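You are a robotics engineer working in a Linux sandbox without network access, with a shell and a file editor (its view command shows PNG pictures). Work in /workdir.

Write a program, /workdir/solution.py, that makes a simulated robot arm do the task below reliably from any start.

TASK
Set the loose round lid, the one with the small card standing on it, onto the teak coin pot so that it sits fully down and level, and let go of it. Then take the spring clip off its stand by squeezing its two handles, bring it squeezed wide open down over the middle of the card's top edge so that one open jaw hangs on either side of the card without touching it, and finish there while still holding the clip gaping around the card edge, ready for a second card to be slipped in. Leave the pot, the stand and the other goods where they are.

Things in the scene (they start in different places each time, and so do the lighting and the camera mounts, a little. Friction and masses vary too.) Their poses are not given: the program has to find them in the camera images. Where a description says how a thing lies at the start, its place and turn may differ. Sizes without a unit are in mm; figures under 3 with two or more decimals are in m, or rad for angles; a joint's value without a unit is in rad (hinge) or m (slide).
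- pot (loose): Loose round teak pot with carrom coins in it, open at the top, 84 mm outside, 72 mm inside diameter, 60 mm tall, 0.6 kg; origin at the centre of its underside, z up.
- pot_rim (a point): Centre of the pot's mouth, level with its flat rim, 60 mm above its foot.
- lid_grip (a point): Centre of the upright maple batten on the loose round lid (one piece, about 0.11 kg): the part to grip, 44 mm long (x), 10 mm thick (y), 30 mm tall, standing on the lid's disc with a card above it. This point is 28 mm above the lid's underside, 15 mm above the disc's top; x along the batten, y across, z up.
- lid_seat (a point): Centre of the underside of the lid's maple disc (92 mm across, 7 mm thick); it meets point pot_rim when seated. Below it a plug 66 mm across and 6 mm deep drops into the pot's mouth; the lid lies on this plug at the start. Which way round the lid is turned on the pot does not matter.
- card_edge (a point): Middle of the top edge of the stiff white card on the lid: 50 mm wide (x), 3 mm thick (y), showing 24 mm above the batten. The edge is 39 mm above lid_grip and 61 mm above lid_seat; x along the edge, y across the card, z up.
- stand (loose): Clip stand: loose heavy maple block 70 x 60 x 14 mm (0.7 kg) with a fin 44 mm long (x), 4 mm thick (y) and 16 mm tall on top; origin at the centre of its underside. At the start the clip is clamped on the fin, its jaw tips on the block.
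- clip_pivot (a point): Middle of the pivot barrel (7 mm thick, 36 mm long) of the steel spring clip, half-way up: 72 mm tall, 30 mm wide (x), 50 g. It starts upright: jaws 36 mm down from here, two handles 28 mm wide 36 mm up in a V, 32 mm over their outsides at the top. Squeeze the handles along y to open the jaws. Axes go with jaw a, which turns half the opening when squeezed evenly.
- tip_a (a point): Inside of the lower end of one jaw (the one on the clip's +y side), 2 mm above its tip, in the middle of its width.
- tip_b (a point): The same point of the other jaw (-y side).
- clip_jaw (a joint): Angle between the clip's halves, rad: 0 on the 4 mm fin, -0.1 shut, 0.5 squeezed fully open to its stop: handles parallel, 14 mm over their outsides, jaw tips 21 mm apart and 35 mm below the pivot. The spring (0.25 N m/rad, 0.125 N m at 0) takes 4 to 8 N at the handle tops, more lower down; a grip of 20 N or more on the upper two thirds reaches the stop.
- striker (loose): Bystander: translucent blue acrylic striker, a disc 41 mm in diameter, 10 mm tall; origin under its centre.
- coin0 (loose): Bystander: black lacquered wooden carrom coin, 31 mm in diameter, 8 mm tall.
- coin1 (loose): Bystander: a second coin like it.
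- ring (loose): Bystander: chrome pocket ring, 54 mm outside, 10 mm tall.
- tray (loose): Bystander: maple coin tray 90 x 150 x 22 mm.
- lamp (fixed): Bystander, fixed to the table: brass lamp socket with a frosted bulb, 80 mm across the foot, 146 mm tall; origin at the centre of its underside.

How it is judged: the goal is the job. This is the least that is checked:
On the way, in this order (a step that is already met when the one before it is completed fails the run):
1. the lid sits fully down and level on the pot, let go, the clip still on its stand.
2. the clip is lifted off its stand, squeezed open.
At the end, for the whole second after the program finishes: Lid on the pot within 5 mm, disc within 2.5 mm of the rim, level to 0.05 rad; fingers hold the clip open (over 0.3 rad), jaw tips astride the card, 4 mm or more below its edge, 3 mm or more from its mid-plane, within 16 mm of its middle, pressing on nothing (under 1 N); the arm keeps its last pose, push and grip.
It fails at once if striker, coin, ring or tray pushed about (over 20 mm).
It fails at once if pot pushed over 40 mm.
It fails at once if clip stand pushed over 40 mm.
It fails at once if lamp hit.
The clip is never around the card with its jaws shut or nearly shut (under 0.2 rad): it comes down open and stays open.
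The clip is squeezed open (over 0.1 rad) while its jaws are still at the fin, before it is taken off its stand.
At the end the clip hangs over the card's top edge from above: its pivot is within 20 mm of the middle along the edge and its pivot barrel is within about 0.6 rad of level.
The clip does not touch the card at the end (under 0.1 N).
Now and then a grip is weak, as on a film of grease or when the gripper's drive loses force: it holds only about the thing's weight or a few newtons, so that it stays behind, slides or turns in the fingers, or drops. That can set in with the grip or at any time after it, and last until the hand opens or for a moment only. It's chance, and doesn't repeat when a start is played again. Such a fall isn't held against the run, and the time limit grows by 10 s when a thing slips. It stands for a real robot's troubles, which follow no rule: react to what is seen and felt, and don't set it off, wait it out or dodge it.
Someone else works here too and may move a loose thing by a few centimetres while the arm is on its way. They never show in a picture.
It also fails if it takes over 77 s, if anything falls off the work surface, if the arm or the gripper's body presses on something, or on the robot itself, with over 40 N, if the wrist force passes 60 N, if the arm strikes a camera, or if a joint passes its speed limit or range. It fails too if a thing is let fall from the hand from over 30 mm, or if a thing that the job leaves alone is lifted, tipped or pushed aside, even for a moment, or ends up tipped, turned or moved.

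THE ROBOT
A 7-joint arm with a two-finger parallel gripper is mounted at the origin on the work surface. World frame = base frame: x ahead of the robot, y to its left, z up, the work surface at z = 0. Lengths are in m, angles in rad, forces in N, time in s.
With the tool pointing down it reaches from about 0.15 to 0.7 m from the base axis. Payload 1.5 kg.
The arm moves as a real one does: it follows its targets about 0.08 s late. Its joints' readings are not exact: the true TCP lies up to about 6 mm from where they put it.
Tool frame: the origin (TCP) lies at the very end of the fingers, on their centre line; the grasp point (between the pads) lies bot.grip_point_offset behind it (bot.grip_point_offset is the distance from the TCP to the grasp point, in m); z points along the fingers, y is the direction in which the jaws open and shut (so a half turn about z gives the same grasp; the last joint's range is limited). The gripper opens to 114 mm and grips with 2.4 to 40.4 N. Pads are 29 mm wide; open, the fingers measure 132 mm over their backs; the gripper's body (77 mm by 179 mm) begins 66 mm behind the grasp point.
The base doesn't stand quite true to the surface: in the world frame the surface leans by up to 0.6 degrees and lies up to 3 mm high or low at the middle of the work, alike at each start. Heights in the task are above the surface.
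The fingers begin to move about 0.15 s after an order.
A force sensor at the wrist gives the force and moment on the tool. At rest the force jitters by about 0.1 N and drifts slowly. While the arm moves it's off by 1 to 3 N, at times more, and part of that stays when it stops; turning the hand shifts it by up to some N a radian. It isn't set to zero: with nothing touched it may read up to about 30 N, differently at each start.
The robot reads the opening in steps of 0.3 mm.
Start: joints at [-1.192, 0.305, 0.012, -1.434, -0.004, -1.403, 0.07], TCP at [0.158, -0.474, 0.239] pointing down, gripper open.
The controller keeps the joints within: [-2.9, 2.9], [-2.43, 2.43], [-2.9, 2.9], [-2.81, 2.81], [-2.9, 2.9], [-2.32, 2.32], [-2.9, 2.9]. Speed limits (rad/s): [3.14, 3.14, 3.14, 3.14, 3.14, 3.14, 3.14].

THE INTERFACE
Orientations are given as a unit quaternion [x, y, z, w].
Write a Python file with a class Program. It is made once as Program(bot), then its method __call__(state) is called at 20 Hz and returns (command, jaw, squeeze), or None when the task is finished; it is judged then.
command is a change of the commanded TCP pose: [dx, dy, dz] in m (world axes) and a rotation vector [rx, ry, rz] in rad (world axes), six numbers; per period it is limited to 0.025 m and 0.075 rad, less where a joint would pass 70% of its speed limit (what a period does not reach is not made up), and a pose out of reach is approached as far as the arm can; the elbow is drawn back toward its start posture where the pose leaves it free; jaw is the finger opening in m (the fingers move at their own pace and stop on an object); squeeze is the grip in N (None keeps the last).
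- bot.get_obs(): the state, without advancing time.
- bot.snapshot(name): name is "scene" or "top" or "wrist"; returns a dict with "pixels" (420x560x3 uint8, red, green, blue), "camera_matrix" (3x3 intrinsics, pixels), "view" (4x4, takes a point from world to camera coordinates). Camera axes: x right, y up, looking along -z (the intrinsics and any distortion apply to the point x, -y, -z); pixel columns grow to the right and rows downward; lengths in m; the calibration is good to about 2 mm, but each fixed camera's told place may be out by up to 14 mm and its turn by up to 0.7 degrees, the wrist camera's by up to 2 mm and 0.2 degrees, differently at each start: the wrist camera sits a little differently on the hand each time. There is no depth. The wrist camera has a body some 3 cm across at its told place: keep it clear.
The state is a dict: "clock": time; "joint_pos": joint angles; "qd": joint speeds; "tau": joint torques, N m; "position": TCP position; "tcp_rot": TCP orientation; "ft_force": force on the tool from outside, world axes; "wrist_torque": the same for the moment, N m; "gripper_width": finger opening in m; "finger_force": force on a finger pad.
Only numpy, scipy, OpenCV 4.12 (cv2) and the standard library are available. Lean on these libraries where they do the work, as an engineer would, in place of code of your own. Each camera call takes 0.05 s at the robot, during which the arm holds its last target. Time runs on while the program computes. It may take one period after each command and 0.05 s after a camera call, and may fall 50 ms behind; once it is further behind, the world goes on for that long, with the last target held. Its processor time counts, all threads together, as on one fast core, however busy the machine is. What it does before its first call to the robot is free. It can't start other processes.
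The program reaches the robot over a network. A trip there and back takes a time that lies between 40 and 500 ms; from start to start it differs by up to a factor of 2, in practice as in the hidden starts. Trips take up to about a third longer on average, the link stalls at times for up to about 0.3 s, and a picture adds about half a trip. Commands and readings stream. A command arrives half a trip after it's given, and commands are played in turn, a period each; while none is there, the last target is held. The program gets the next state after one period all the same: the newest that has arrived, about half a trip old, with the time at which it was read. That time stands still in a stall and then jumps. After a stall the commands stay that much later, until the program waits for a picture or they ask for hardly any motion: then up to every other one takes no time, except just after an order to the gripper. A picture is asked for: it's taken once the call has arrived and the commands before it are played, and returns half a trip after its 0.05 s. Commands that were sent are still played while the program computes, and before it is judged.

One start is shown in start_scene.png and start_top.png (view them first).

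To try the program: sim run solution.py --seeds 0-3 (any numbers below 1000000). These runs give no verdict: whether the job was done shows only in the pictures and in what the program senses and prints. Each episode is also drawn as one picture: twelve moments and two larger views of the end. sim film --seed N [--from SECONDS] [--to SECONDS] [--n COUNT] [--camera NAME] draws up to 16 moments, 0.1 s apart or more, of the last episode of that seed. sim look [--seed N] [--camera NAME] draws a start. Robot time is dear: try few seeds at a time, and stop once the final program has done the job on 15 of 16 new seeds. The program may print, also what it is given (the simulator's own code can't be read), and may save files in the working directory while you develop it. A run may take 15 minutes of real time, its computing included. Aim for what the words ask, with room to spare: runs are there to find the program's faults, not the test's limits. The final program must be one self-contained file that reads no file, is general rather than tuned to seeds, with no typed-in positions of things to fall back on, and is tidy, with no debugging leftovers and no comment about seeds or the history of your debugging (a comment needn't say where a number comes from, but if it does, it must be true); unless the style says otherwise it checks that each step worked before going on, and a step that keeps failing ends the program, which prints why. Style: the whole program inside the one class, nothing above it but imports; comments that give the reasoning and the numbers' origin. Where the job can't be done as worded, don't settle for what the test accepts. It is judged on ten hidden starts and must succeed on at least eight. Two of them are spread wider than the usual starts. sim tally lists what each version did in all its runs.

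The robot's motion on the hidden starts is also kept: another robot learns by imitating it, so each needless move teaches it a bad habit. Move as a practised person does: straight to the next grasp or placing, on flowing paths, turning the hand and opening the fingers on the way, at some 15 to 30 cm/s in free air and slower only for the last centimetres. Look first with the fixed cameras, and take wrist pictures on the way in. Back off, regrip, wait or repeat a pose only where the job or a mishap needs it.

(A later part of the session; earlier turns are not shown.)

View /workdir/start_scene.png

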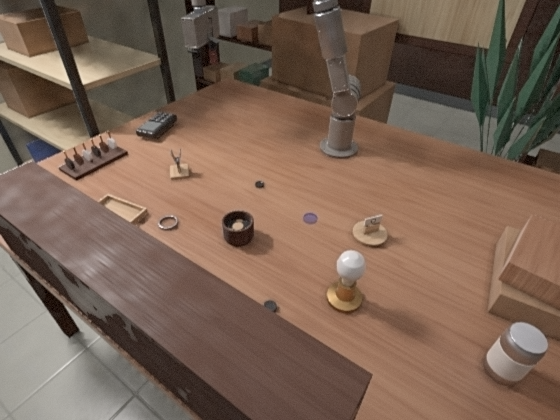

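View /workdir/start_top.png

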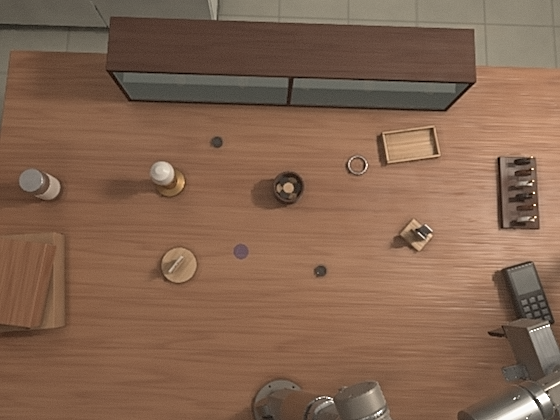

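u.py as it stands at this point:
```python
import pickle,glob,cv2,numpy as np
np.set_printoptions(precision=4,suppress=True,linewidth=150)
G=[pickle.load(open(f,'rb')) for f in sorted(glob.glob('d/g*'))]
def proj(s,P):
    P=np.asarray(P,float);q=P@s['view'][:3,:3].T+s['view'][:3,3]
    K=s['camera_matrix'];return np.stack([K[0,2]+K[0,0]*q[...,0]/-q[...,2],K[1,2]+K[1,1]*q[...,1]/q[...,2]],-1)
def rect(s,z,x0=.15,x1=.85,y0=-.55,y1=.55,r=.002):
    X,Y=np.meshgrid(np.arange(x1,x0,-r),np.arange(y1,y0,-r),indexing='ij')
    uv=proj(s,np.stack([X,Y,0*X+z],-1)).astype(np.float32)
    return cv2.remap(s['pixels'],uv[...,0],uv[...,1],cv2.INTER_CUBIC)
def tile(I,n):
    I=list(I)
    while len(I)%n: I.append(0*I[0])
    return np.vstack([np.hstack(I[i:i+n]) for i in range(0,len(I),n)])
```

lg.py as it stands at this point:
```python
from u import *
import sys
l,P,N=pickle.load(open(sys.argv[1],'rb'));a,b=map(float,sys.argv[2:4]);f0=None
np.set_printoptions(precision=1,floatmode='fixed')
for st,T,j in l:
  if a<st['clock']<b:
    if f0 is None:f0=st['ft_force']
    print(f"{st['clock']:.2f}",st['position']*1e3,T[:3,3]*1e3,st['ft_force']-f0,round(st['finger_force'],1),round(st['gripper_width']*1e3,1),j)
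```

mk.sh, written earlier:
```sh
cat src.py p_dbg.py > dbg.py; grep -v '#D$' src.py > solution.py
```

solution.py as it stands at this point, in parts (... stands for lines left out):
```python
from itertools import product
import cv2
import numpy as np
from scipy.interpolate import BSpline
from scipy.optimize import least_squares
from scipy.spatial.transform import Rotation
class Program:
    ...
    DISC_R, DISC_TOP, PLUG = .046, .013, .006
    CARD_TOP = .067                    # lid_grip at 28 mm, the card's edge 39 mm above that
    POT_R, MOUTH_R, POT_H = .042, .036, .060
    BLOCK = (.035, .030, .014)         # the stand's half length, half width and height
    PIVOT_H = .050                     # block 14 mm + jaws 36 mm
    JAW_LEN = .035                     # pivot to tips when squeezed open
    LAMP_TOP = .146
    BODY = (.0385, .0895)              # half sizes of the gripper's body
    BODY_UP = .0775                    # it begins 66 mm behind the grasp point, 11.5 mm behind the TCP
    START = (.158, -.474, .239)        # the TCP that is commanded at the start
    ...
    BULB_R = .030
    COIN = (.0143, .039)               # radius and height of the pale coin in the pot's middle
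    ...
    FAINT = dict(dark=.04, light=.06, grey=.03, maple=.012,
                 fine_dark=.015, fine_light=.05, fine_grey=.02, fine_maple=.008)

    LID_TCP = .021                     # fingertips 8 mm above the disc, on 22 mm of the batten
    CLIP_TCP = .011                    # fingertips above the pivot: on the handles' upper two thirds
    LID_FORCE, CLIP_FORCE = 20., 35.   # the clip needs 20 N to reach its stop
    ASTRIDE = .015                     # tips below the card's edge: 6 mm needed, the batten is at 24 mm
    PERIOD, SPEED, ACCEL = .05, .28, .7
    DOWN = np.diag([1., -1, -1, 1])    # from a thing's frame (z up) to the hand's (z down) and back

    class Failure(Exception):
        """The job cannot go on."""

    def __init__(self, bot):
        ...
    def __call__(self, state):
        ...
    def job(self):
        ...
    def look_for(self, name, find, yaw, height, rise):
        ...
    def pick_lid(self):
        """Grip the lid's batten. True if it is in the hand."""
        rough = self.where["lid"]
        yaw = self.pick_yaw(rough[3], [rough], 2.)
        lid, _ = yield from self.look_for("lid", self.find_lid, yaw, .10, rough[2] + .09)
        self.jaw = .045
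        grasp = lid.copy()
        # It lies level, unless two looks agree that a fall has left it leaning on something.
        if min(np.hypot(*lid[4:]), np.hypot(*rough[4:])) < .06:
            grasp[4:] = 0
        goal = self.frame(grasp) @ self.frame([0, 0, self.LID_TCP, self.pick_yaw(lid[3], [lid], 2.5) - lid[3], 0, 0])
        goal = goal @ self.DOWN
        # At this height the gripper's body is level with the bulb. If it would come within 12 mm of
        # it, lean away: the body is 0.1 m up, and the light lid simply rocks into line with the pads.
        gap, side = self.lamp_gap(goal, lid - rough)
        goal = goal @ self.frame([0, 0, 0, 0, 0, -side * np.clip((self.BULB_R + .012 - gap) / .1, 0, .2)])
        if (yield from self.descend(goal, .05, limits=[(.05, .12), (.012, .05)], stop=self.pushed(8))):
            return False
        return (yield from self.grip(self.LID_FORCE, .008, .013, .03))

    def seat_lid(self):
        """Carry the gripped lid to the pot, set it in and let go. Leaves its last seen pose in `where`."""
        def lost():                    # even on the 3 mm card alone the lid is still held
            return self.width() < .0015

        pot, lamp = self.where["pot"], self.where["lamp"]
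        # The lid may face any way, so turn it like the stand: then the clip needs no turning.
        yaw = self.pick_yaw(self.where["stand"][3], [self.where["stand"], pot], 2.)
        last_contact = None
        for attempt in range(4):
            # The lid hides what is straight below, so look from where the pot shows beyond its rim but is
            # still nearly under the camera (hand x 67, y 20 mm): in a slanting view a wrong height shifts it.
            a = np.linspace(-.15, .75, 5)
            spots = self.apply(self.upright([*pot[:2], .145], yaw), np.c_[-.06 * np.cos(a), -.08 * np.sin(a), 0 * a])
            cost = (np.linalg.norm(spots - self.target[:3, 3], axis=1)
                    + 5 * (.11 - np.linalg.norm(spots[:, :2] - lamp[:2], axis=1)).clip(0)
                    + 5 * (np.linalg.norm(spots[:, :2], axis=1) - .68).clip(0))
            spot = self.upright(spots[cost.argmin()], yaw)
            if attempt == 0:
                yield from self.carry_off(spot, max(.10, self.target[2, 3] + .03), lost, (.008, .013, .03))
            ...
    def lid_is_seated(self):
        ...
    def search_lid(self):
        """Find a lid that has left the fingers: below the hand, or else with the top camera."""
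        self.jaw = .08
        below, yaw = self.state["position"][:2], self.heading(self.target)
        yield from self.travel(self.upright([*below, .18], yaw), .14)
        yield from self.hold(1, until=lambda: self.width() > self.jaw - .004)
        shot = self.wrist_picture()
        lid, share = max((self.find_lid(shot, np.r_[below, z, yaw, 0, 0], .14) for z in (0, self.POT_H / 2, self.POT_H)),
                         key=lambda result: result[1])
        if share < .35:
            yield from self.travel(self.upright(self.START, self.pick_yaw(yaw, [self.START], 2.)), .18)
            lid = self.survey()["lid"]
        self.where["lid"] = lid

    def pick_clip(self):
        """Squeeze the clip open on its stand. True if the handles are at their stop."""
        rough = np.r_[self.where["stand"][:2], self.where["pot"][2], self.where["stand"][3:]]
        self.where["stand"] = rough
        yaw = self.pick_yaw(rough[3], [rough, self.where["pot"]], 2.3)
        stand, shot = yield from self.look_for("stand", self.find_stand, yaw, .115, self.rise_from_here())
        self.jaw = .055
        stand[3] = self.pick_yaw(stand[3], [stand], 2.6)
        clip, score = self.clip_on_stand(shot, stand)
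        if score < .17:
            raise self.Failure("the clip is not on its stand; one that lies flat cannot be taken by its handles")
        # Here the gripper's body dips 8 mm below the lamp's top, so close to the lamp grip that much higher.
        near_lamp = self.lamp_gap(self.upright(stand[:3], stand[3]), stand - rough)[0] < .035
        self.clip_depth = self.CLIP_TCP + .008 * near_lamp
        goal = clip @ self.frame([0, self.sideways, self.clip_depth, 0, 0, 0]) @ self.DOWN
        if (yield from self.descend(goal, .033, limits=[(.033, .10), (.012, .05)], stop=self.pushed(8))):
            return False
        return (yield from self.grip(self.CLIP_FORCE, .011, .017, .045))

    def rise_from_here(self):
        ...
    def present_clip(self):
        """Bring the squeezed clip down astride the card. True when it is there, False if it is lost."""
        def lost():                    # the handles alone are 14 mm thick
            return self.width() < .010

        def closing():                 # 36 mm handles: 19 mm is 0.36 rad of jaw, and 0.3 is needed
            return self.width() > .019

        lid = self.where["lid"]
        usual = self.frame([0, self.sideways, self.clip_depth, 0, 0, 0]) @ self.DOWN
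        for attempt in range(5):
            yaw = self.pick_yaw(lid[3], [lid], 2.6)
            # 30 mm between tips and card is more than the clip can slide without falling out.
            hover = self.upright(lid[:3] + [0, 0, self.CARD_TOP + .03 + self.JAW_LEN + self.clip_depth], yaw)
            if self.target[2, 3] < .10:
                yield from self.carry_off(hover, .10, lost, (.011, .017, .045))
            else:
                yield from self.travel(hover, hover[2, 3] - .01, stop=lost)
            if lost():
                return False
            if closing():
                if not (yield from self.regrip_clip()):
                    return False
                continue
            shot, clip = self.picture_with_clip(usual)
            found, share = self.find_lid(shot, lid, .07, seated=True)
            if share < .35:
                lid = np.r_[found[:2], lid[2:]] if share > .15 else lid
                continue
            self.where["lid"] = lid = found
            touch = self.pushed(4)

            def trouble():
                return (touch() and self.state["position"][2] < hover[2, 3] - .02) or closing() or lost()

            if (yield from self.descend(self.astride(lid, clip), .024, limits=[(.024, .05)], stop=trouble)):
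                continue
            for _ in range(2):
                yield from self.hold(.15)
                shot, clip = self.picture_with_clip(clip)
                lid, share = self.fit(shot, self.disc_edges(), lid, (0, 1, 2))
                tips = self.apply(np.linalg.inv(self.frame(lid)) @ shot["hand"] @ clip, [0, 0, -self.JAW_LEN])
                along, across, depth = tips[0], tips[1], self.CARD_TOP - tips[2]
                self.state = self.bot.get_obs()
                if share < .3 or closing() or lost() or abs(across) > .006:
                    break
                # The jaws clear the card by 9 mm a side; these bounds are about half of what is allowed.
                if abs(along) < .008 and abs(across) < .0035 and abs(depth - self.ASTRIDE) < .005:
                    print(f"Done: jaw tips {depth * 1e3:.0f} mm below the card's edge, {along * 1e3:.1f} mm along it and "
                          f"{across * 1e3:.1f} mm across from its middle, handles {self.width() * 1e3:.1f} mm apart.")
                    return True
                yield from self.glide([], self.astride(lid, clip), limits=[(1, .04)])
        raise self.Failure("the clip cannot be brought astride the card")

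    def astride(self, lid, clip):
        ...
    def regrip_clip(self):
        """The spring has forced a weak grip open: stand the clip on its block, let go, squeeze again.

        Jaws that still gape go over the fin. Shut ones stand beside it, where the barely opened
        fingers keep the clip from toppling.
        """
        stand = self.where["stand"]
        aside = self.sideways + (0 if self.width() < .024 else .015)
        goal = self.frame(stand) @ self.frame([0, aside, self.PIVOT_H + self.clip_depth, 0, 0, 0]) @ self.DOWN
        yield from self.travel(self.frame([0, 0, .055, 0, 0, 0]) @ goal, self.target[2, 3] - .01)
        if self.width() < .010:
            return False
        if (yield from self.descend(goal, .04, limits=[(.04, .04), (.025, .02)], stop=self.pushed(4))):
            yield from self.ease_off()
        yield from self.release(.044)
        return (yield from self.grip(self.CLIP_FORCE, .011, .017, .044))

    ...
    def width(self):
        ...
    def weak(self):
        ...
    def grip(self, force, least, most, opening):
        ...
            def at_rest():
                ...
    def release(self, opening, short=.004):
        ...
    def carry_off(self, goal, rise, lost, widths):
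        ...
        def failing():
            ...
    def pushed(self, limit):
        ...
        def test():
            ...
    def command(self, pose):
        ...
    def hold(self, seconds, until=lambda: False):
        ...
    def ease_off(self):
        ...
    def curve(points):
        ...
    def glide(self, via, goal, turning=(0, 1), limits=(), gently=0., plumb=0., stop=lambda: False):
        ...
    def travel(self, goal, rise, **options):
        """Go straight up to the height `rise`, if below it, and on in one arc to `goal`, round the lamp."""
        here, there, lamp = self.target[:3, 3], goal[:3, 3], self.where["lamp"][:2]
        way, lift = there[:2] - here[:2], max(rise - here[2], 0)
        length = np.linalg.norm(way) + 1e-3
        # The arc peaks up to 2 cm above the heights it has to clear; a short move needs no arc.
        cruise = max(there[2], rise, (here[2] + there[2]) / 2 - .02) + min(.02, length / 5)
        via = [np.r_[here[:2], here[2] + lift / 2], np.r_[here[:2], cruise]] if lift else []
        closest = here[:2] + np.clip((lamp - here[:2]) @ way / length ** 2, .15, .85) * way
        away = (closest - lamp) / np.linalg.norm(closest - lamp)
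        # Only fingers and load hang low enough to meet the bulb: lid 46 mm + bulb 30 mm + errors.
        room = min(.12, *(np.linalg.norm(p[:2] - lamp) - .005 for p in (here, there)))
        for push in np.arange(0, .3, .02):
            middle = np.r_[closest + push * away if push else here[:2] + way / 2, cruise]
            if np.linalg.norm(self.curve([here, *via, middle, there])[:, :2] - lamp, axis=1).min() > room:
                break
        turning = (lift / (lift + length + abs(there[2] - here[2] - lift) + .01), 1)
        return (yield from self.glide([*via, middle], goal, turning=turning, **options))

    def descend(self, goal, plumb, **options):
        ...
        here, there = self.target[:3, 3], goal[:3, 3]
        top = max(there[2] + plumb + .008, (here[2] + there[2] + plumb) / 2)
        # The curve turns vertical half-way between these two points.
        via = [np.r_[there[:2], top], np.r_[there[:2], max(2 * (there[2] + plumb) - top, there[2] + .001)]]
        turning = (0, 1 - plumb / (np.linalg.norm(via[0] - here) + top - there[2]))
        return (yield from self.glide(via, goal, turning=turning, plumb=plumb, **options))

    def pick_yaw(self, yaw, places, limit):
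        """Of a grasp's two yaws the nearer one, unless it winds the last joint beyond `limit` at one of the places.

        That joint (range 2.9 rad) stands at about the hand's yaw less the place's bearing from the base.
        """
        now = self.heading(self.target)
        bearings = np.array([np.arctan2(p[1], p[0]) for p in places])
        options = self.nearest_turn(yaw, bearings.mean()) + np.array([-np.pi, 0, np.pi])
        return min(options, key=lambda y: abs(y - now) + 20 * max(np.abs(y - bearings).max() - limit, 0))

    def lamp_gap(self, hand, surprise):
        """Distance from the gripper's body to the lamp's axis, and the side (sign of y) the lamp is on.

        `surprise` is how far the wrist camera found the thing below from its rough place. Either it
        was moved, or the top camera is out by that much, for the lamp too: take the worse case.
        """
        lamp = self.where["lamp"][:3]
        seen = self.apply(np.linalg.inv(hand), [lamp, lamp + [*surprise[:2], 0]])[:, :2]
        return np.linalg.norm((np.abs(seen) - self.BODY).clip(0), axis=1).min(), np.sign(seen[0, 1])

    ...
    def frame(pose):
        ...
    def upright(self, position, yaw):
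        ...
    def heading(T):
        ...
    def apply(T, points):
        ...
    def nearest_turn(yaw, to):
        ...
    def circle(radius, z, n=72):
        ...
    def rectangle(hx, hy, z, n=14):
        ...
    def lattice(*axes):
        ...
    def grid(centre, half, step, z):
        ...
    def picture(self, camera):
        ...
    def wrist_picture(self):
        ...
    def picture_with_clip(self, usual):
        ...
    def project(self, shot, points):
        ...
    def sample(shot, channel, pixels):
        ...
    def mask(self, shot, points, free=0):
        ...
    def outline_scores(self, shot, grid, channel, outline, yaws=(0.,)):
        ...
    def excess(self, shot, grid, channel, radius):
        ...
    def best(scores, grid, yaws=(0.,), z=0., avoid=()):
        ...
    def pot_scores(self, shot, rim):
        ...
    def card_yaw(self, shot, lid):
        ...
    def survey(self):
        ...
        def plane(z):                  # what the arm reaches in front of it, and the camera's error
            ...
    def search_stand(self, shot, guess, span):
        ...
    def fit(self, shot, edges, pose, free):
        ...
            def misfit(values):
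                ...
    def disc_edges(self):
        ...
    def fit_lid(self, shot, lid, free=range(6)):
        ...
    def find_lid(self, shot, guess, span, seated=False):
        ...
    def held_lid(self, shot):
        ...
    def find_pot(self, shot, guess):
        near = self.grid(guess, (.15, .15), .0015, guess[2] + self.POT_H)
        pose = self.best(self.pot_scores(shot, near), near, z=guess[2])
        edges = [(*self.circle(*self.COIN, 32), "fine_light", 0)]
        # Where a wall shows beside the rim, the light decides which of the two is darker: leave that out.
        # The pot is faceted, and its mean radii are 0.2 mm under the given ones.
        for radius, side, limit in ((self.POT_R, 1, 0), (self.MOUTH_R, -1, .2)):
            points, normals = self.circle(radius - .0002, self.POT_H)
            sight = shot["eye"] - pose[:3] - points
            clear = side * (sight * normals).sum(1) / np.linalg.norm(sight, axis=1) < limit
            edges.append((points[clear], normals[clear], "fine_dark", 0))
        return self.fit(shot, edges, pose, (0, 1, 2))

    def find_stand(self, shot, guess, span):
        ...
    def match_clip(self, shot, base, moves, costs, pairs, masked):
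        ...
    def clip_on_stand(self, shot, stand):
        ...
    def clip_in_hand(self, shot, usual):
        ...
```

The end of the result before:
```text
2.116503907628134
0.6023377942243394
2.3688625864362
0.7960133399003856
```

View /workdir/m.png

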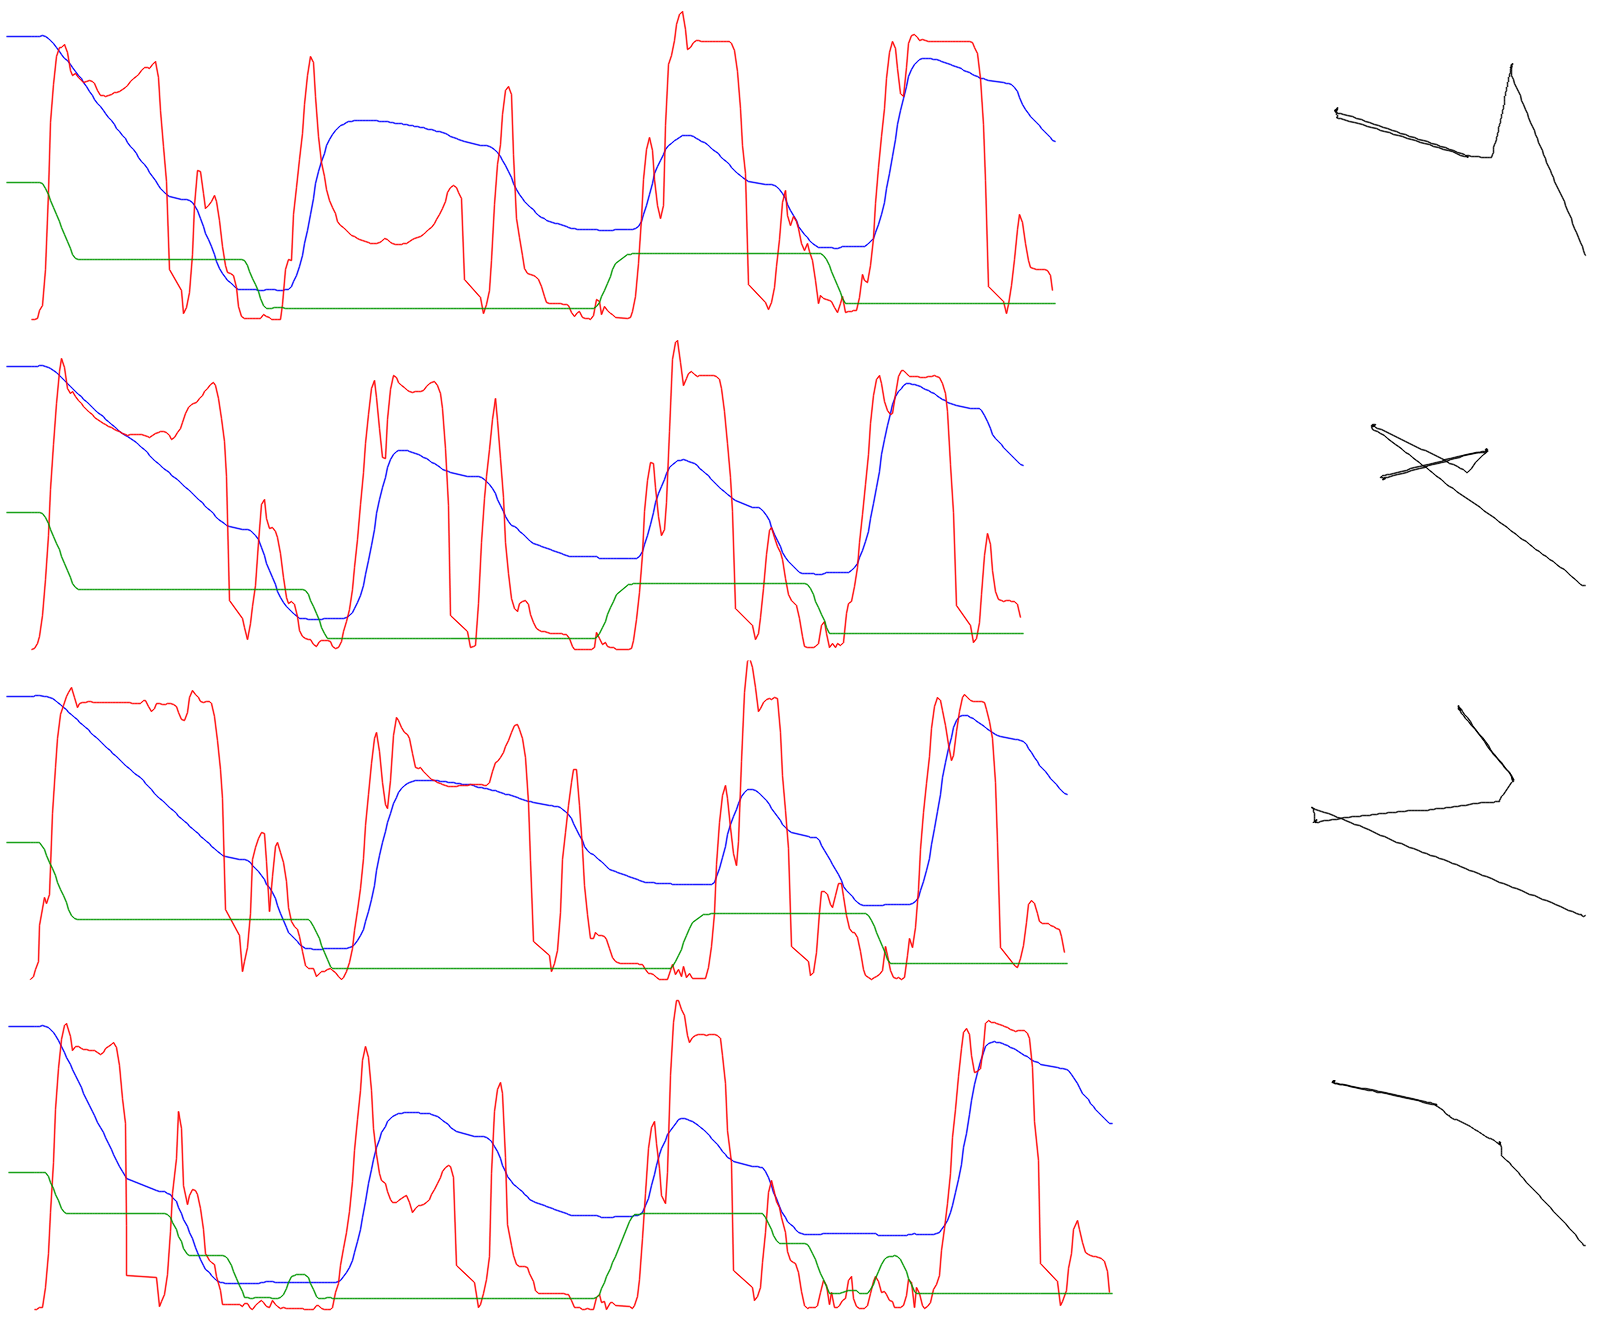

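```bash
cd /workdir; python3 - <<'E'
from u import *
from scipy.spatial.transform import Rotation as Rot
o=[]
for f in glob.glob('old/r*')+glob.glob('d/r*'):
    l=pickle.load(open(f,'rb'))[0]
    for s,T,j in l[::5]:
        M=Rot.from_quat(s['tcp_rot']).as_matrix();o.append(s['joint_pos'][6]-(np.arctan2(*s['position'][1::-1])-np.arctan2(M[1,0],M[0,0])))
print(np.percentile(o,[0,1,50,99,100]))
s=open('src.py').read()
def R(a,b):
    global s
    assert s.count(a)==1,(a,s.count(a));s=s.replace(a,b)
a=s.index("    def pick_yaw");b=s.index("    def lamp_gap")
s=s[:a]+'''    def yaws_within(self, yaw, places, limit):
        """Those of a grasp's yaws, half a turn apart, that wind the last joint less than `limit` at all places.

        That joint (range 2.9 rad) stood within 0.3 rad of the place's bearing from the base, plus 0.1,
        less the hand's yaw, wherever the arm went. If no yaw is within the limit, the best one counts.
        """
        bearings = np.array([np.arctan2(p[1], p[0]) for p in places]) + .1
        yaws = self.nearest_turn(yaw, bearings.mean()) + np.array([-np.pi, 0, np.pi])
        winding = np.abs(yaws[:, None] - bearings).max(1)
        return yaws[winding <= max(limit, winding.min())]

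    def pick_yaw(self, yaw, places, limit=2.5):
        """The yaw for a grasp that takes the least turning from here."""
        return min(self.yaws_within(yaw, places, limit), key=lambda y: abs(y - self.heading(self.target)))

'''+s[b:]
R('''        rough = self.where["lid"]
        yaw = self.pick_yaw(rough[3], [rough], 2.)
''','''        rough, stand = self.where["lid"], self.where["stand"]
        # Of the two ways to grip it, take the one with the least turning now and on the way to the pot.
        later = self.yaws_within(stand[3], [stand, self.where["pot"]], 2.2)
        yaw = min(self.yaws_within(rough[3], [rough], 2.2),
                  key=lambda y: abs(y - self.heading(self.target)) + np.abs(later - y).min())
''')
R("[lid], 2.5)","[lid])");R("[self.where[\"stand\"], pot], 2.)","[self.where[\"stand\"], pot], 2.2)");R("[self.START], 2.)","[self.START])")
R("[stand], 2.6)","[stand])");R("[lid], 2.6)","[lid])")
R("min(.02, length / 5)","min(.012, length / 5)");R("peaks up to 2 cm above","peaks a little above")
open('src.py','w').write(s)
E
sh mk.sh; cat >> inj.py <<'E'
    def lamp_gap(s,*a):
        g,side=super().lamp_gap(*a)
        return (.024,side) if MODE=='lean' else (g,side)
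    def command(s,pose):
        d,j,q=super().command(pose);g=[t for t,a in s.notes if a[0]=='gripped']
        if MODE=='behind' and len(g)==2 and j==0 and .068<pose[2,3]<.13 and not any(a[0]=='clip lost' for t,a in s.notes): j=.036
        return d,j,q
    def weak(s): return False if MODE=='behind' else super().weak()
E
mv d/r* old/; for m in lean:20 behind:21; do (cat dbg.py; echo "MODE='${m%:*}'"; cat inj.py) > inj_${m%:*}.py; sim run inj_${m%:*}.py --seeds ${m#*:}; done
```

```text
[-0.021   0.0027  0.0929  0.2331  0.344 ]
seed 20: ran (17.32 s, 0.46 s of it while the program computed)
  peaks (forces smoothed over 0.04 s; joint_speed as a share of its limit): {'wrist_N': 8.63, 'joint_speed': 0.22}; upsets: ['lid was moved 26 mm at 1.3 s']
  printed:
    d/r1799222627767147885.pkl
    0.14 survey [0.595  0.3875 0.     0.    ] [ 0.5    -0.0525  0.      0.    ] [ 0.445  -0.38    0.      1.9897] [0.5675 0.1225 0.     2.8471]
    2.14 lid [ 0.4253 -0.3512  0.0012  2.0062  0.004  -0.0155] 0.81
    2.14 gap 0.024
    4.17 gripped 0.01219 [-0.0011 -0.0009 -0.0001]
    6.47 held [ 0.002  -0.      0.0178] [-0.0172 -0.0017] 0.53
    6.47 pot [ 0.5008 -0.0386  0.0032  0.      0.      0.    ] 0.52
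    8.55 touch [-0.0006 -0.0001  0.0053] high 0.0013
    9.30 seated [-0.001   0.0002  0.0003  0.0031 -0.0105  0.0113] 0.44
    10.88 stand [0.5714 0.1352 0.0041 2.8157 0.     0.    ] 0.73
    10.88 clip [-0.004 -0.001  0.05 ] 0.0 0.37726786732673645
    12.77 gripped 0.013515 [-0.0003  0.0019  0.0004]
    14.52 inhand [ 0.001 -0.     0.019] -0.0 0.35
    14.52 card [ 0.4997 -0.0378  0.0571 -0.3254  0.      0.    ] 0.75 -0.031
    15.80 inhand [ 0.001 -0.     0.019] -0.0 0.32
    Done: jaw tips 16 mm below the card's edge, -0.4 mm along it and -0.4 mm across from its middle, handles 13.5 mm apart.
seed 20 drawn, picture: /workdir/pics/film_54_20.png
1 run
seed 21: ran (20.04 s, 0.5 s of it while the program computed)
  peaks (forces smoothed over 0.04 s; joint_speed as a share of its limit): {'wrist_N': 5.26, 'joint_speed': 0.26}
  printed:
    d/r1799222643417212962.pkl
    0.12 survey [0.6975 0.2875 0.     0.    ] [ 0.41   -0.3425  0.      0.    ] [0.725  0.0725 0.     0.    ] [0.525  0.27   0.     2.7489]
    3.83 lid [ 0.7104  0.0596  0.0078  0.0065 -0.0347 -0.0008] 0.96
    5.67 gripped 0.009805 [-0.0013 -0.0008 -0.0015]
    8.37 held [ 0.0016 -0.0002  0.0199] [-0.028  -0.0039] 0.57
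    8.37 pot [ 0.4024 -0.3526  0.0018  0.      0.      0.    ] 0.75
    10.61 touch [-0.0006 -0.0003  0.0038] high -0.0002
    11.36 seated [-0.0008 -0.0003 -0.0001  0.0071 -0.0215  0.0021] 0.45
    14.61 stand [0.5104 0.2545 0.0024 2.7893 0.     0.    ] 0.71
    14.61 clip [ 0.001 -0.001  0.05 ] 0.0 0.38240763545036316
    16.45 gripped 0.013515 [-0.0014  0.0017 -0.0001]
    17.50 clip lost [0.5037 0.2178 0.1954]
    18.45 stand [ 0.5111  0.2553 -0.0005  2.804   0.      0.    ] 0.77
    18.45 clip [0.006 0.001 0.05 ] 0.0 0.0874757468700409
    Stopped: the clip is not on its stand; one that lies flat cannot be taken by its handles
seed 21 drawn, picture: /workdir/pics/film_55_21.png
1 run
```

```bash
cd /workdir; python3 lg.py d/r1799222643417212962.pkl 16.4 17.6;python3 lg.py d/r1799222627767147885.pkl 3.8 4.9; sim film --seed 21 --from 16.6 --to 18.2 --n 12 --camera wrist
```

View /workdir/pics/film_55_21.png

```text
16.45 [508.9 255.4  63.3] [510.3 253.8  64.3] [0.0 0.0 0.0] 34.8 13.5 0.0
16.50 [509.0 255.1  63.3] [510.3 253.8  66.8] [0.1 0.1 0.3] 34.8 13.5 0.0
16.55 [509.1 254.8  63.3] [510.3 253.8  69.7] [-0.2 -0.1  0.1] 34.8 13.5 0.0
16.60 [509.2 254.3  63.3] [510.3 253.8  72.7] [ 0.6 -0.2 -1.8] 34.8 13.5 0.0
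16.65 [508.8 252.9  63.5] [510.3 253.8  75.7] [ 0.5 -0.6 -4.4] 34.8 13.5 0.0
16.70 [507.8 251.5  64.0] [510.3 253.8  80.0] [ 0.4 -1.6 -4.8] 34.8 13.5 0.0
16.75 [507.9 250.7  65.3] [510.3 253.8  85.9] [-0.0 -1.4 -4.8] 34.8 13.5 0.0
16.80 [508.7 250.3  67.7] [510.3 253.8  93.6] [ 0.0 -1.1 -4.7] 7.5 15.1 0.0
16.85 [509.2 249.7  71.5] [510.3 253.8 103.0] [-0.5 -1.1 -4.5] 4.5 19.1 0.0
16.90 [510.1 250.1  76.8] [510.3 253.8 114.1] [ 1.1 -1.0 -6.2] 2.8 24.1 0.0
16.95 [509.6 250.8  84.0] [510.3 253.8 126.9] [ 0.3 -1.4 -5.5] 2.0 29.7 0.0
17.00 [509.0 251.4  92.4] [510.3 253.8 140.3] [ 0.8 -0.4 -4.9] 0.4 33.7 0.0
17.05 [509.3 252.1 102.5] [510.3 253.4 152.1] [ 1.7 -1.0 -3.9] 0.0 35.2 0.0
17.10 [509.1 252.5 114.2] [509.8 251.0 162.4] [ 0.9 -0.6 -4.7] 0.0 35.8 0.0
17.15 [509.3 252.8 127.1] [509.0 246.3 171.7] [ 1.9 -1.3 -3.4] 0.0 35.8 0.0
17.20 [509.6 253.0 140.2] [507.7 238.9 180.3] [ 1.3 -1.0 -2.9] 0.0 36.0 0.0
17.25 [509.4 252.9 152.0] [505.8 228.7 188.0] [ 0.9 -1.0 -2.6] 0.0 34.7 0.0
17.30 [508.3 251.0 162.3] [503.7 216.6 194.3] [ 0.8  0.5 -4.8] 0.0 30.7 0.0
17.35 [506.9 246.8 171.4] [501.4 203.8 199.0] [ 0.6  0.2 -4.9] 0.0 25.4 0.0
17.40 [505.2 239.6 179.8] [499.0 190.7 202.6] [-0.2 -0.4 -5.3] 0.0 20.1 0.0
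17.45 [505.0 230.1 188.4] [496.6 177.3 205.3] [ 0.8 -0.1 -4.2] 0.0 14.6 0.0
17.50 [503.7 217.8 195.4] [496.7 177.8 204.7] [ 2.2 -0.2 -3.4] 0.0 9.0 0.08
17.55 [501.8 204.5 200.4] [497.0 179.3 202.7] [ 1.5 -1.2 -3.9] 0.0 3.7 0.08
3.83 [ 425.1 -351.0   21.6] [ 425.6 -350.8   22.2] [0.0 0.0 0.0] 0.0 37.1 0.0
3.88 [ 425.0 -351.0   21.6] [ 425.6 -350.8   22.2] [-0.1  0.4  0.3] 0.0 31.8 0.0
3.92 [ 424.9 -350.9   21.5] [ 425.6 -350.8   22.2] [-0.0  0.3  0.3] 0.0 26.2 0.0
3.98 [ 424.9 -350.9   21.4] [ 425.6 -350.8   22.2] [ 0.0  0.2 -0.1] 0.0 20.7 0.0
4.03 [ 425.1 -350.7   21.4] [ 425.6 -350.8   22.2] [1.0 0.9 0.0] 0.4 15.1 0.0
4.08 [ 424.2 -351.7   22.2] [ 425.6 -350.8   22.2] [-0.8  1.0  7.6] 18.8 11.9 0.0
4.12 [ 424.4 -351.7   22.0] [ 425.6 -350.8   22.2] [-0.3  0.7  6.9] 19.1 12.2 0.0
4.17 [ 424.5 -351.7   22.0] [ 425.6 -350.8   23.0] [-0.5  0.7  7.5] 19.3 12.2 0.0
4.22 [ 424.3 -351.7   22.1] [ 425.6 -350.8   25.5] [-0.6  1.0  7.2] 19.0 12.2 0.0
4.28 [ 424.4 -351.7   22.1] [ 425.6 -350.8   28.4] [-0.5  0.8  6.7] 19.0 12.2 0.0
4.33 [ 424.3 -351.7   22.1] [ 425.6 -350.8   31.4] [-0.2  0.9  6.7] 18.9 12.2 0.0
4.38 [ 424.2 -351.7   22.3] [ 425.6 -350.8   34.3] [-0.2  0.6  5.4] 18.6 11.9 0.0
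4.42 [ 423.6 -351.9   22.7] [ 425.6 -350.8   38.3] [0.6 0.4 3.6] 18.6 11.7 0.0
4.47 [ 422.2 -352.1   24.2] [ 425.6 -350.8   43.9] [-0.5  0.3  1.5] 19.2 10.3 0.0
4.53 [ 421.6 -351.7   25.9] [ 425.6 -350.8   51.2] [ 0.8  1.1 -1.6] 19.9 9.8 0.0
4.58 [ 421.1 -350.6   28.2] [ 425.6 -350.8   60.2] [-0.2  1.5 -2.6] 19.9 9.8 0.0
4.62 [ 421.3 -350.5   32.1] [ 425.6 -350.8   70.9] [ 0.8  0.9 -3.3] 19.9 9.8 0.0
4.67 [ 422.6 -349.9   37.9] [ 425.6 -350.8   83.3] [ 0.3  0.8 -3.0] 19.9 9.8 0.0
4.72 [ 423.5 -349.6   45.5] [ 425.6 -350.8   97.0] [ 0.5 -0.1 -2.5] 19.9 9.8 0.0
4.78 [ 424.6 -348.9   54.5] [ 425.6 -350.8  109.9] [ 1.0 -0.1 -2.6] 19.9 9.8 0.0
4.83 [ 425.5 -348.0   64.8] [ 425.7 -349.4  121.0] [-0.3  0.3 -2.4] 19.9 9.8 0.0
4.88 [ 426.0 -347.5   76.7] [ 425.8 -345.9  130.3] [ 0.9  0.3 -2.7] 19.9 9.8 0.0
picture: /workdir/pics/part_1_21.png
```

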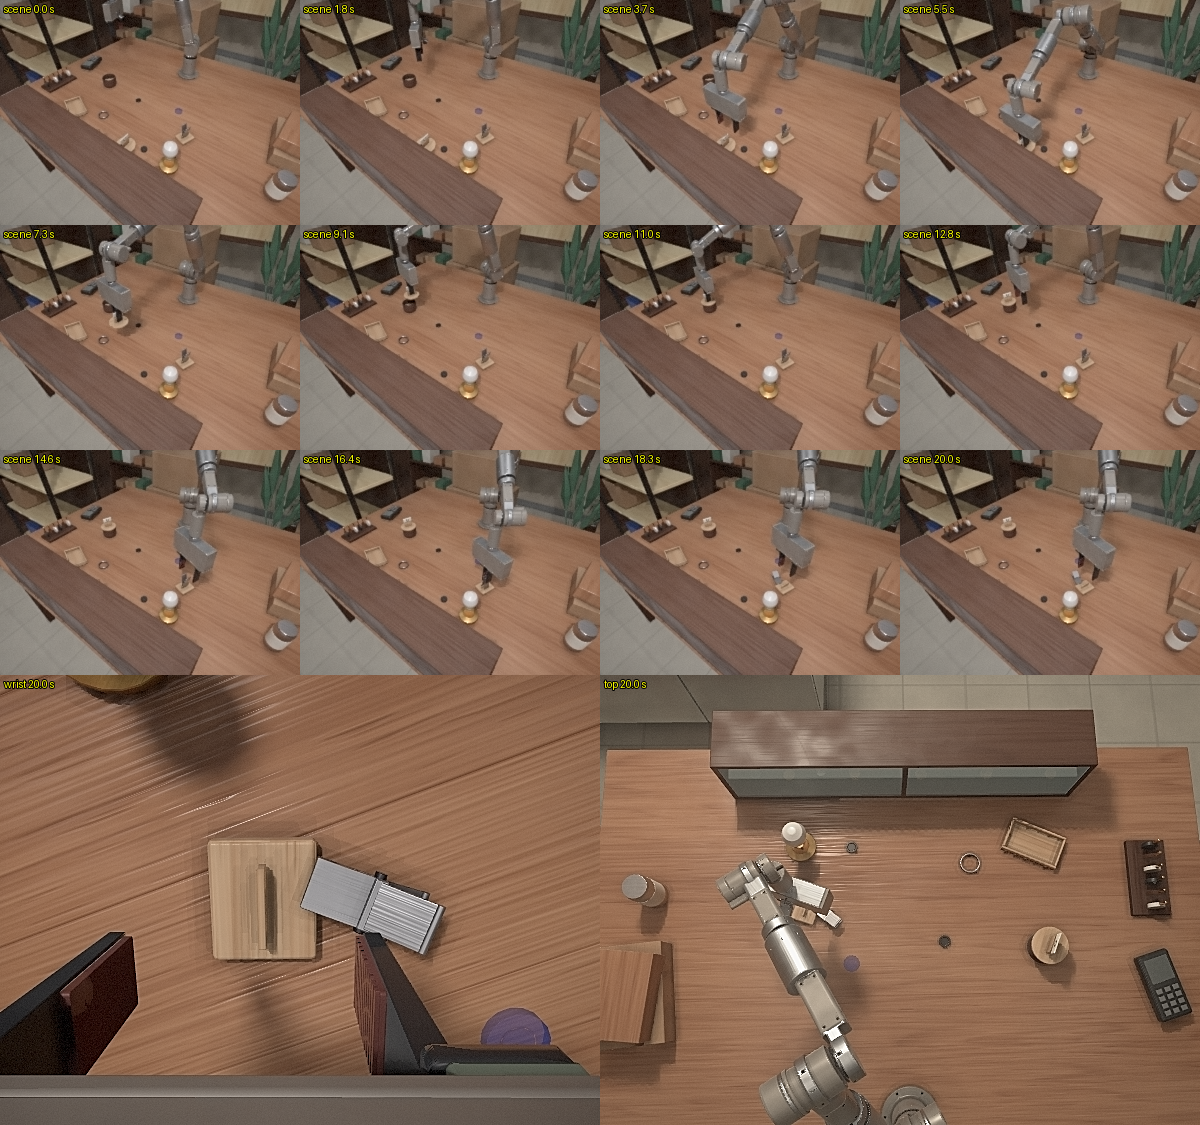

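```bash
cd /workdir; python3 - <<'E'
s=open('src.py').read()
def R(a,b):
    global s
    assert s.count(a)==1,(a,s.count(a));s=s.replace(a,b)
R("grip(self.LID_FORCE, .008, .013, .03)","grip(self.LID_FORCE, *self.LID_WIDTHS)")
R("lost, (.008, .013, .03))","lost, self.LID_WIDTHS)")
R("grip(self.CLIP_FORCE, .011, .017, .045)","grip(self.CLIP_FORCE, *self.CLIP_WIDTHS)")
R("grip(self.CLIP_FORCE, .011, .017, .044)","grip(self.CLIP_FORCE, *self.CLIP_WIDTHS)")
R("lost, (.011, .017, .045))","lost, self.CLIP_WIDTHS)")
R("self.release(.044)","self.release(self.CLIP_WIDTHS[2])")
R("    ASTRIDE =","""    # Least and most opening of a good grip, and an opening that just lets go.
    LID_WIDTHS = (.008, .016, .030)    # the batten is 10 mm thick, more when gripped askew
    CLIP_WIDTHS = (.011, .017, .045)   # the handles measure 14 mm at their stop, 32 mm on the fin
    ASTRIDE =""")
R("mean radii are 0.2 mm","mean radii are about 0.2 mm")
R("""stood within 0.3 rad of the place's bearing from the base, plus 0.1,
        less the hand's yaw, wherever the arm went. If""","""stands at the place's bearing from the base, plus 0.1, less the
        hand's yaw, to within 0.3 rad as measured. If""")
R("PERIOD, SPEED, ACCEL = .05, .28, .7","PERIOD, SPEED, ACCEL = .05, .28, .7   # s; m/s and m/s^2 in free air")
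open('src.py','w').write(s)
E
sh mk.sh; grep -c "note" solution.py; sim run solution.py --seeds 100-107; sim run solution.py --seeds 108-115
```

```text
0
seed 100: ran (22.34 s, 0.47 s of it while the program computed)
  peaks (forces smoothed over 0.04 s; joint_speed as a share of its limit): {'wrist_N': 7.29, 'joint_speed': 0.43}
  printed:
    Done: jaw tips 16 mm below the card's edge, -0.2 mm along it and -0.7 mm across from its middle, handles 13.5 mm apart.
seed 101: ran (20.85 s, 0.46 s of it while the program computed)
  peaks (forces smoothed over 0.04 s; joint_speed as a share of its limit): {'wrist_N': 8.73, 'joint_speed': 0.39}
  printed:
    Done: jaw tips 16 mm below the card's edge, -1.9 mm along it and -0.8 mm across from its middle, handles 13.5 mm apart.
seed 102: ran (20.47 s, 0.45 s of it while the program computed)
  peaks (forces smoothed over 0.04 s; joint_speed as a share of its limit): {'wrist_N': 9.47, 'joint_speed': 0.33}; upsets: ['lid was moved 26 mm at 2.1 s']
  printed:
    Done: jaw tips 15 mm below the card's edge, -0.3 mm along it and -0.5 mm across from its middle, handles 13.5 mm apart.
seed 103: ran (20.33 s, 0.46 s of it while the program computed)
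  peaks (forces smoothed over 0.04 s; joint_speed as a share of its limit): {'wrist_N': 9.79, 'joint_speed': 0.27}; upsets: ['lid was moved 18 mm at 2.4 s']
  printed:
    Done: jaw tips 16 mm below the card's edge, 0.1 mm along it and -0.5 mm across from its middle, handles 13.5 mm apart.
seed 104: ran (17.93 s, 0.49 s of it while the program computed)
  peaks (forces smoothed over 0.04 s; joint_speed as a share of its limit): {'wrist_N': 8.5, 'joint_speed': 0.21}
  printed:
    Done: jaw tips 16 mm below the card's edge, -0.8 mm along it and -1.8 mm across from its middle, handles 13.5 mm apart.
seed 105: ran (20.45 s, 0.43 s of it while the program computed)
  peaks (forces smoothed over 0.04 s; joint_speed as a share of its limit): {'wrist_N': 10.86, 'joint_speed': 0.24}; upsets: ['lid was moved 29 mm at 3.2 s']
  printed:
    Done: jaw tips 16 mm below the card's edge, -1.3 mm along it and -1.5 mm across from its middle, handles 13.5 mm apart.
seed 106: ran (21.27 s, 0.47 s of it while the program computed)
  peaks (forces smoothed over 0.04 s; joint_speed as a share of its limit): {'wrist_N': 7.19, 'joint_speed': 0.38}
  printed:
    Done: jaw tips 16 mm below the card's edge, -0.1 mm along it and -0.2 mm across from its middle, handles 13.5 mm apart.
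seed 107: ran (19.33 s, 0.4 s of it while the program computed)
  peaks (forces smoothed over 0.04 s; joint_speed as a share of its limit): {'wrist_N': 8.3, 'joint_speed': 0.32}
  printed:
    Done: jaw tips 13 mm below the card's edge, -0.3 mm along it and -2.1 mm across from its middle, handles 13.5 mm apart.
seed 100 drawn, picture: /workdir/pics/film_63_100.png
seed 101 drawn, picture: /workdir/pics/film_63_101.png
seed 102 drawn, picture: /workdir/pics/film_63_102.png
seed 103 drawn, picture: /workdir/pics/film_63_103.png
seed 104 drawn, picture: /workdir/pics/film_63_104.png
seed 105 drawn, picture: /workdir/pics/film_63_105.png
seed 106 drawn, picture: /workdir/pics/film_63_106.png
seed 107 drawn, picture: /workdir/pics/film_63_107.png
8 run
seed 108: ran (21.08 s, 0.38 s of it while the program computed)
  peaks (forces smoothed over 0.04 s; joint_speed as a share of its limit): {'wrist_N': 10.85, 'joint_speed': 0.2}; upsets: ['lid was moved 27 mm at 3.4 s']
  printed:
    Done: jaw tips 16 mm below the card's edge, -0.3 mm along it and -0.1 mm across from its middle, handles 13.5 mm apart.
seed 109: ran (21.23 s, 0.38 s of it while the program computed)
  peaks (forces smoothed over 0.04 s; joint_speed as a share of its limit): {'wrist_N': 8.89, 'joint_speed': 0.36}
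  printed:
    Done: jaw tips 16 mm below the card's edge, -0.4 mm along it and -0.7 mm across from its middle, handles 13.5 mm apart.
seed 110: ran (22.32 s, 0.37 s of it while the program computed)
  peaks (forces smoothed over 0.04 s; joint_speed as a share of its limit): {'wrist_N': 10.89, 'joint_speed': 0.27}
  printed:
    Done: jaw tips 16 mm below the card's edge, -0.1 mm along it and -0.4 mm across from its middle, handles 13.5 mm apart.
seed 111: ran (20.77 s, 0.35 s of it while the program computed)
  peaks (forces smoothed over 0.04 s; joint_speed as a share of its limit): {'wrist_N': 10.83, 'joint_speed': 0.43}
  printed:
    Done: jaw tips 18 mm below the card's edge, -1.2 mm along it and 0.3 mm across from its middle, handles 13.5 mm apart.
seed 112: ran (18.81 s, 0.42 s of it while the program computed)
  peaks (forces smoothed over 0.04 s; joint_speed as a share of its limit): {'wrist_N': 8.78, 'joint_speed': 0.41}
  printed:
    Done: jaw tips 16 mm below the card's edge, 0.6 mm along it and -0.5 mm across from its middle, handles 13.5 mm apart.
seed 113: ran (19.93 s, 0.42 s of it while the program computed)
  peaks (forces smoothed over 0.04 s; joint_speed as a share of its limit): {'wrist_N': 11.56, 'joint_speed': 0.33}
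  printed:
    Done: jaw tips 15 mm below the card's edge, -0.7 mm along it and -0.5 mm across from its middle, handles 13.5 mm apart.
seed 114: ran (21.86 s, 0.44 s of it while the program computed)
  peaks (forces smoothed over 0.04 s; joint_speed as a share of its limit): {'wrist_N': 8.81, 'joint_speed': 0.38}
  printed:
    Done: jaw tips 16 mm below the card's edge, 0.5 mm along it and -0.6 mm across from its middle, handles 13.5 mm apart.
seed 115: ran (19.23 s, 0.47 s of it while the program computed)
  peaks (forces smoothed over 0.04 s; joint_speed as a share of its limit): {'wrist_N': 8.1, 'joint_speed': 0.37}
  printed:
    Done: jaw tips 15 mm below the card's edge, 0.4 mm along it and -0.7 mm across from its middle, handles 13.5 mm apart.
seed 108 drawn, picture: /workdir/pics/film_71_108.png
seed 109 drawn, picture: /workdir/pics/film_71_109.png
seed 110 drawn, picture: /workdir/pics/film_71_110.png
seed 111 drawn, picture: /workdir/pics/film_71_111.png
seed 112 drawn, picture: /workdir/pics/film_71_112.png
seed 113 drawn, picture: /workdir/pics/film_71_113.png
seed 114 drawn, picture: /workdir/pics/film_71_114.png
seed 115 drawn, picture: /workdir/pics/film_71_115.png
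8 run
```

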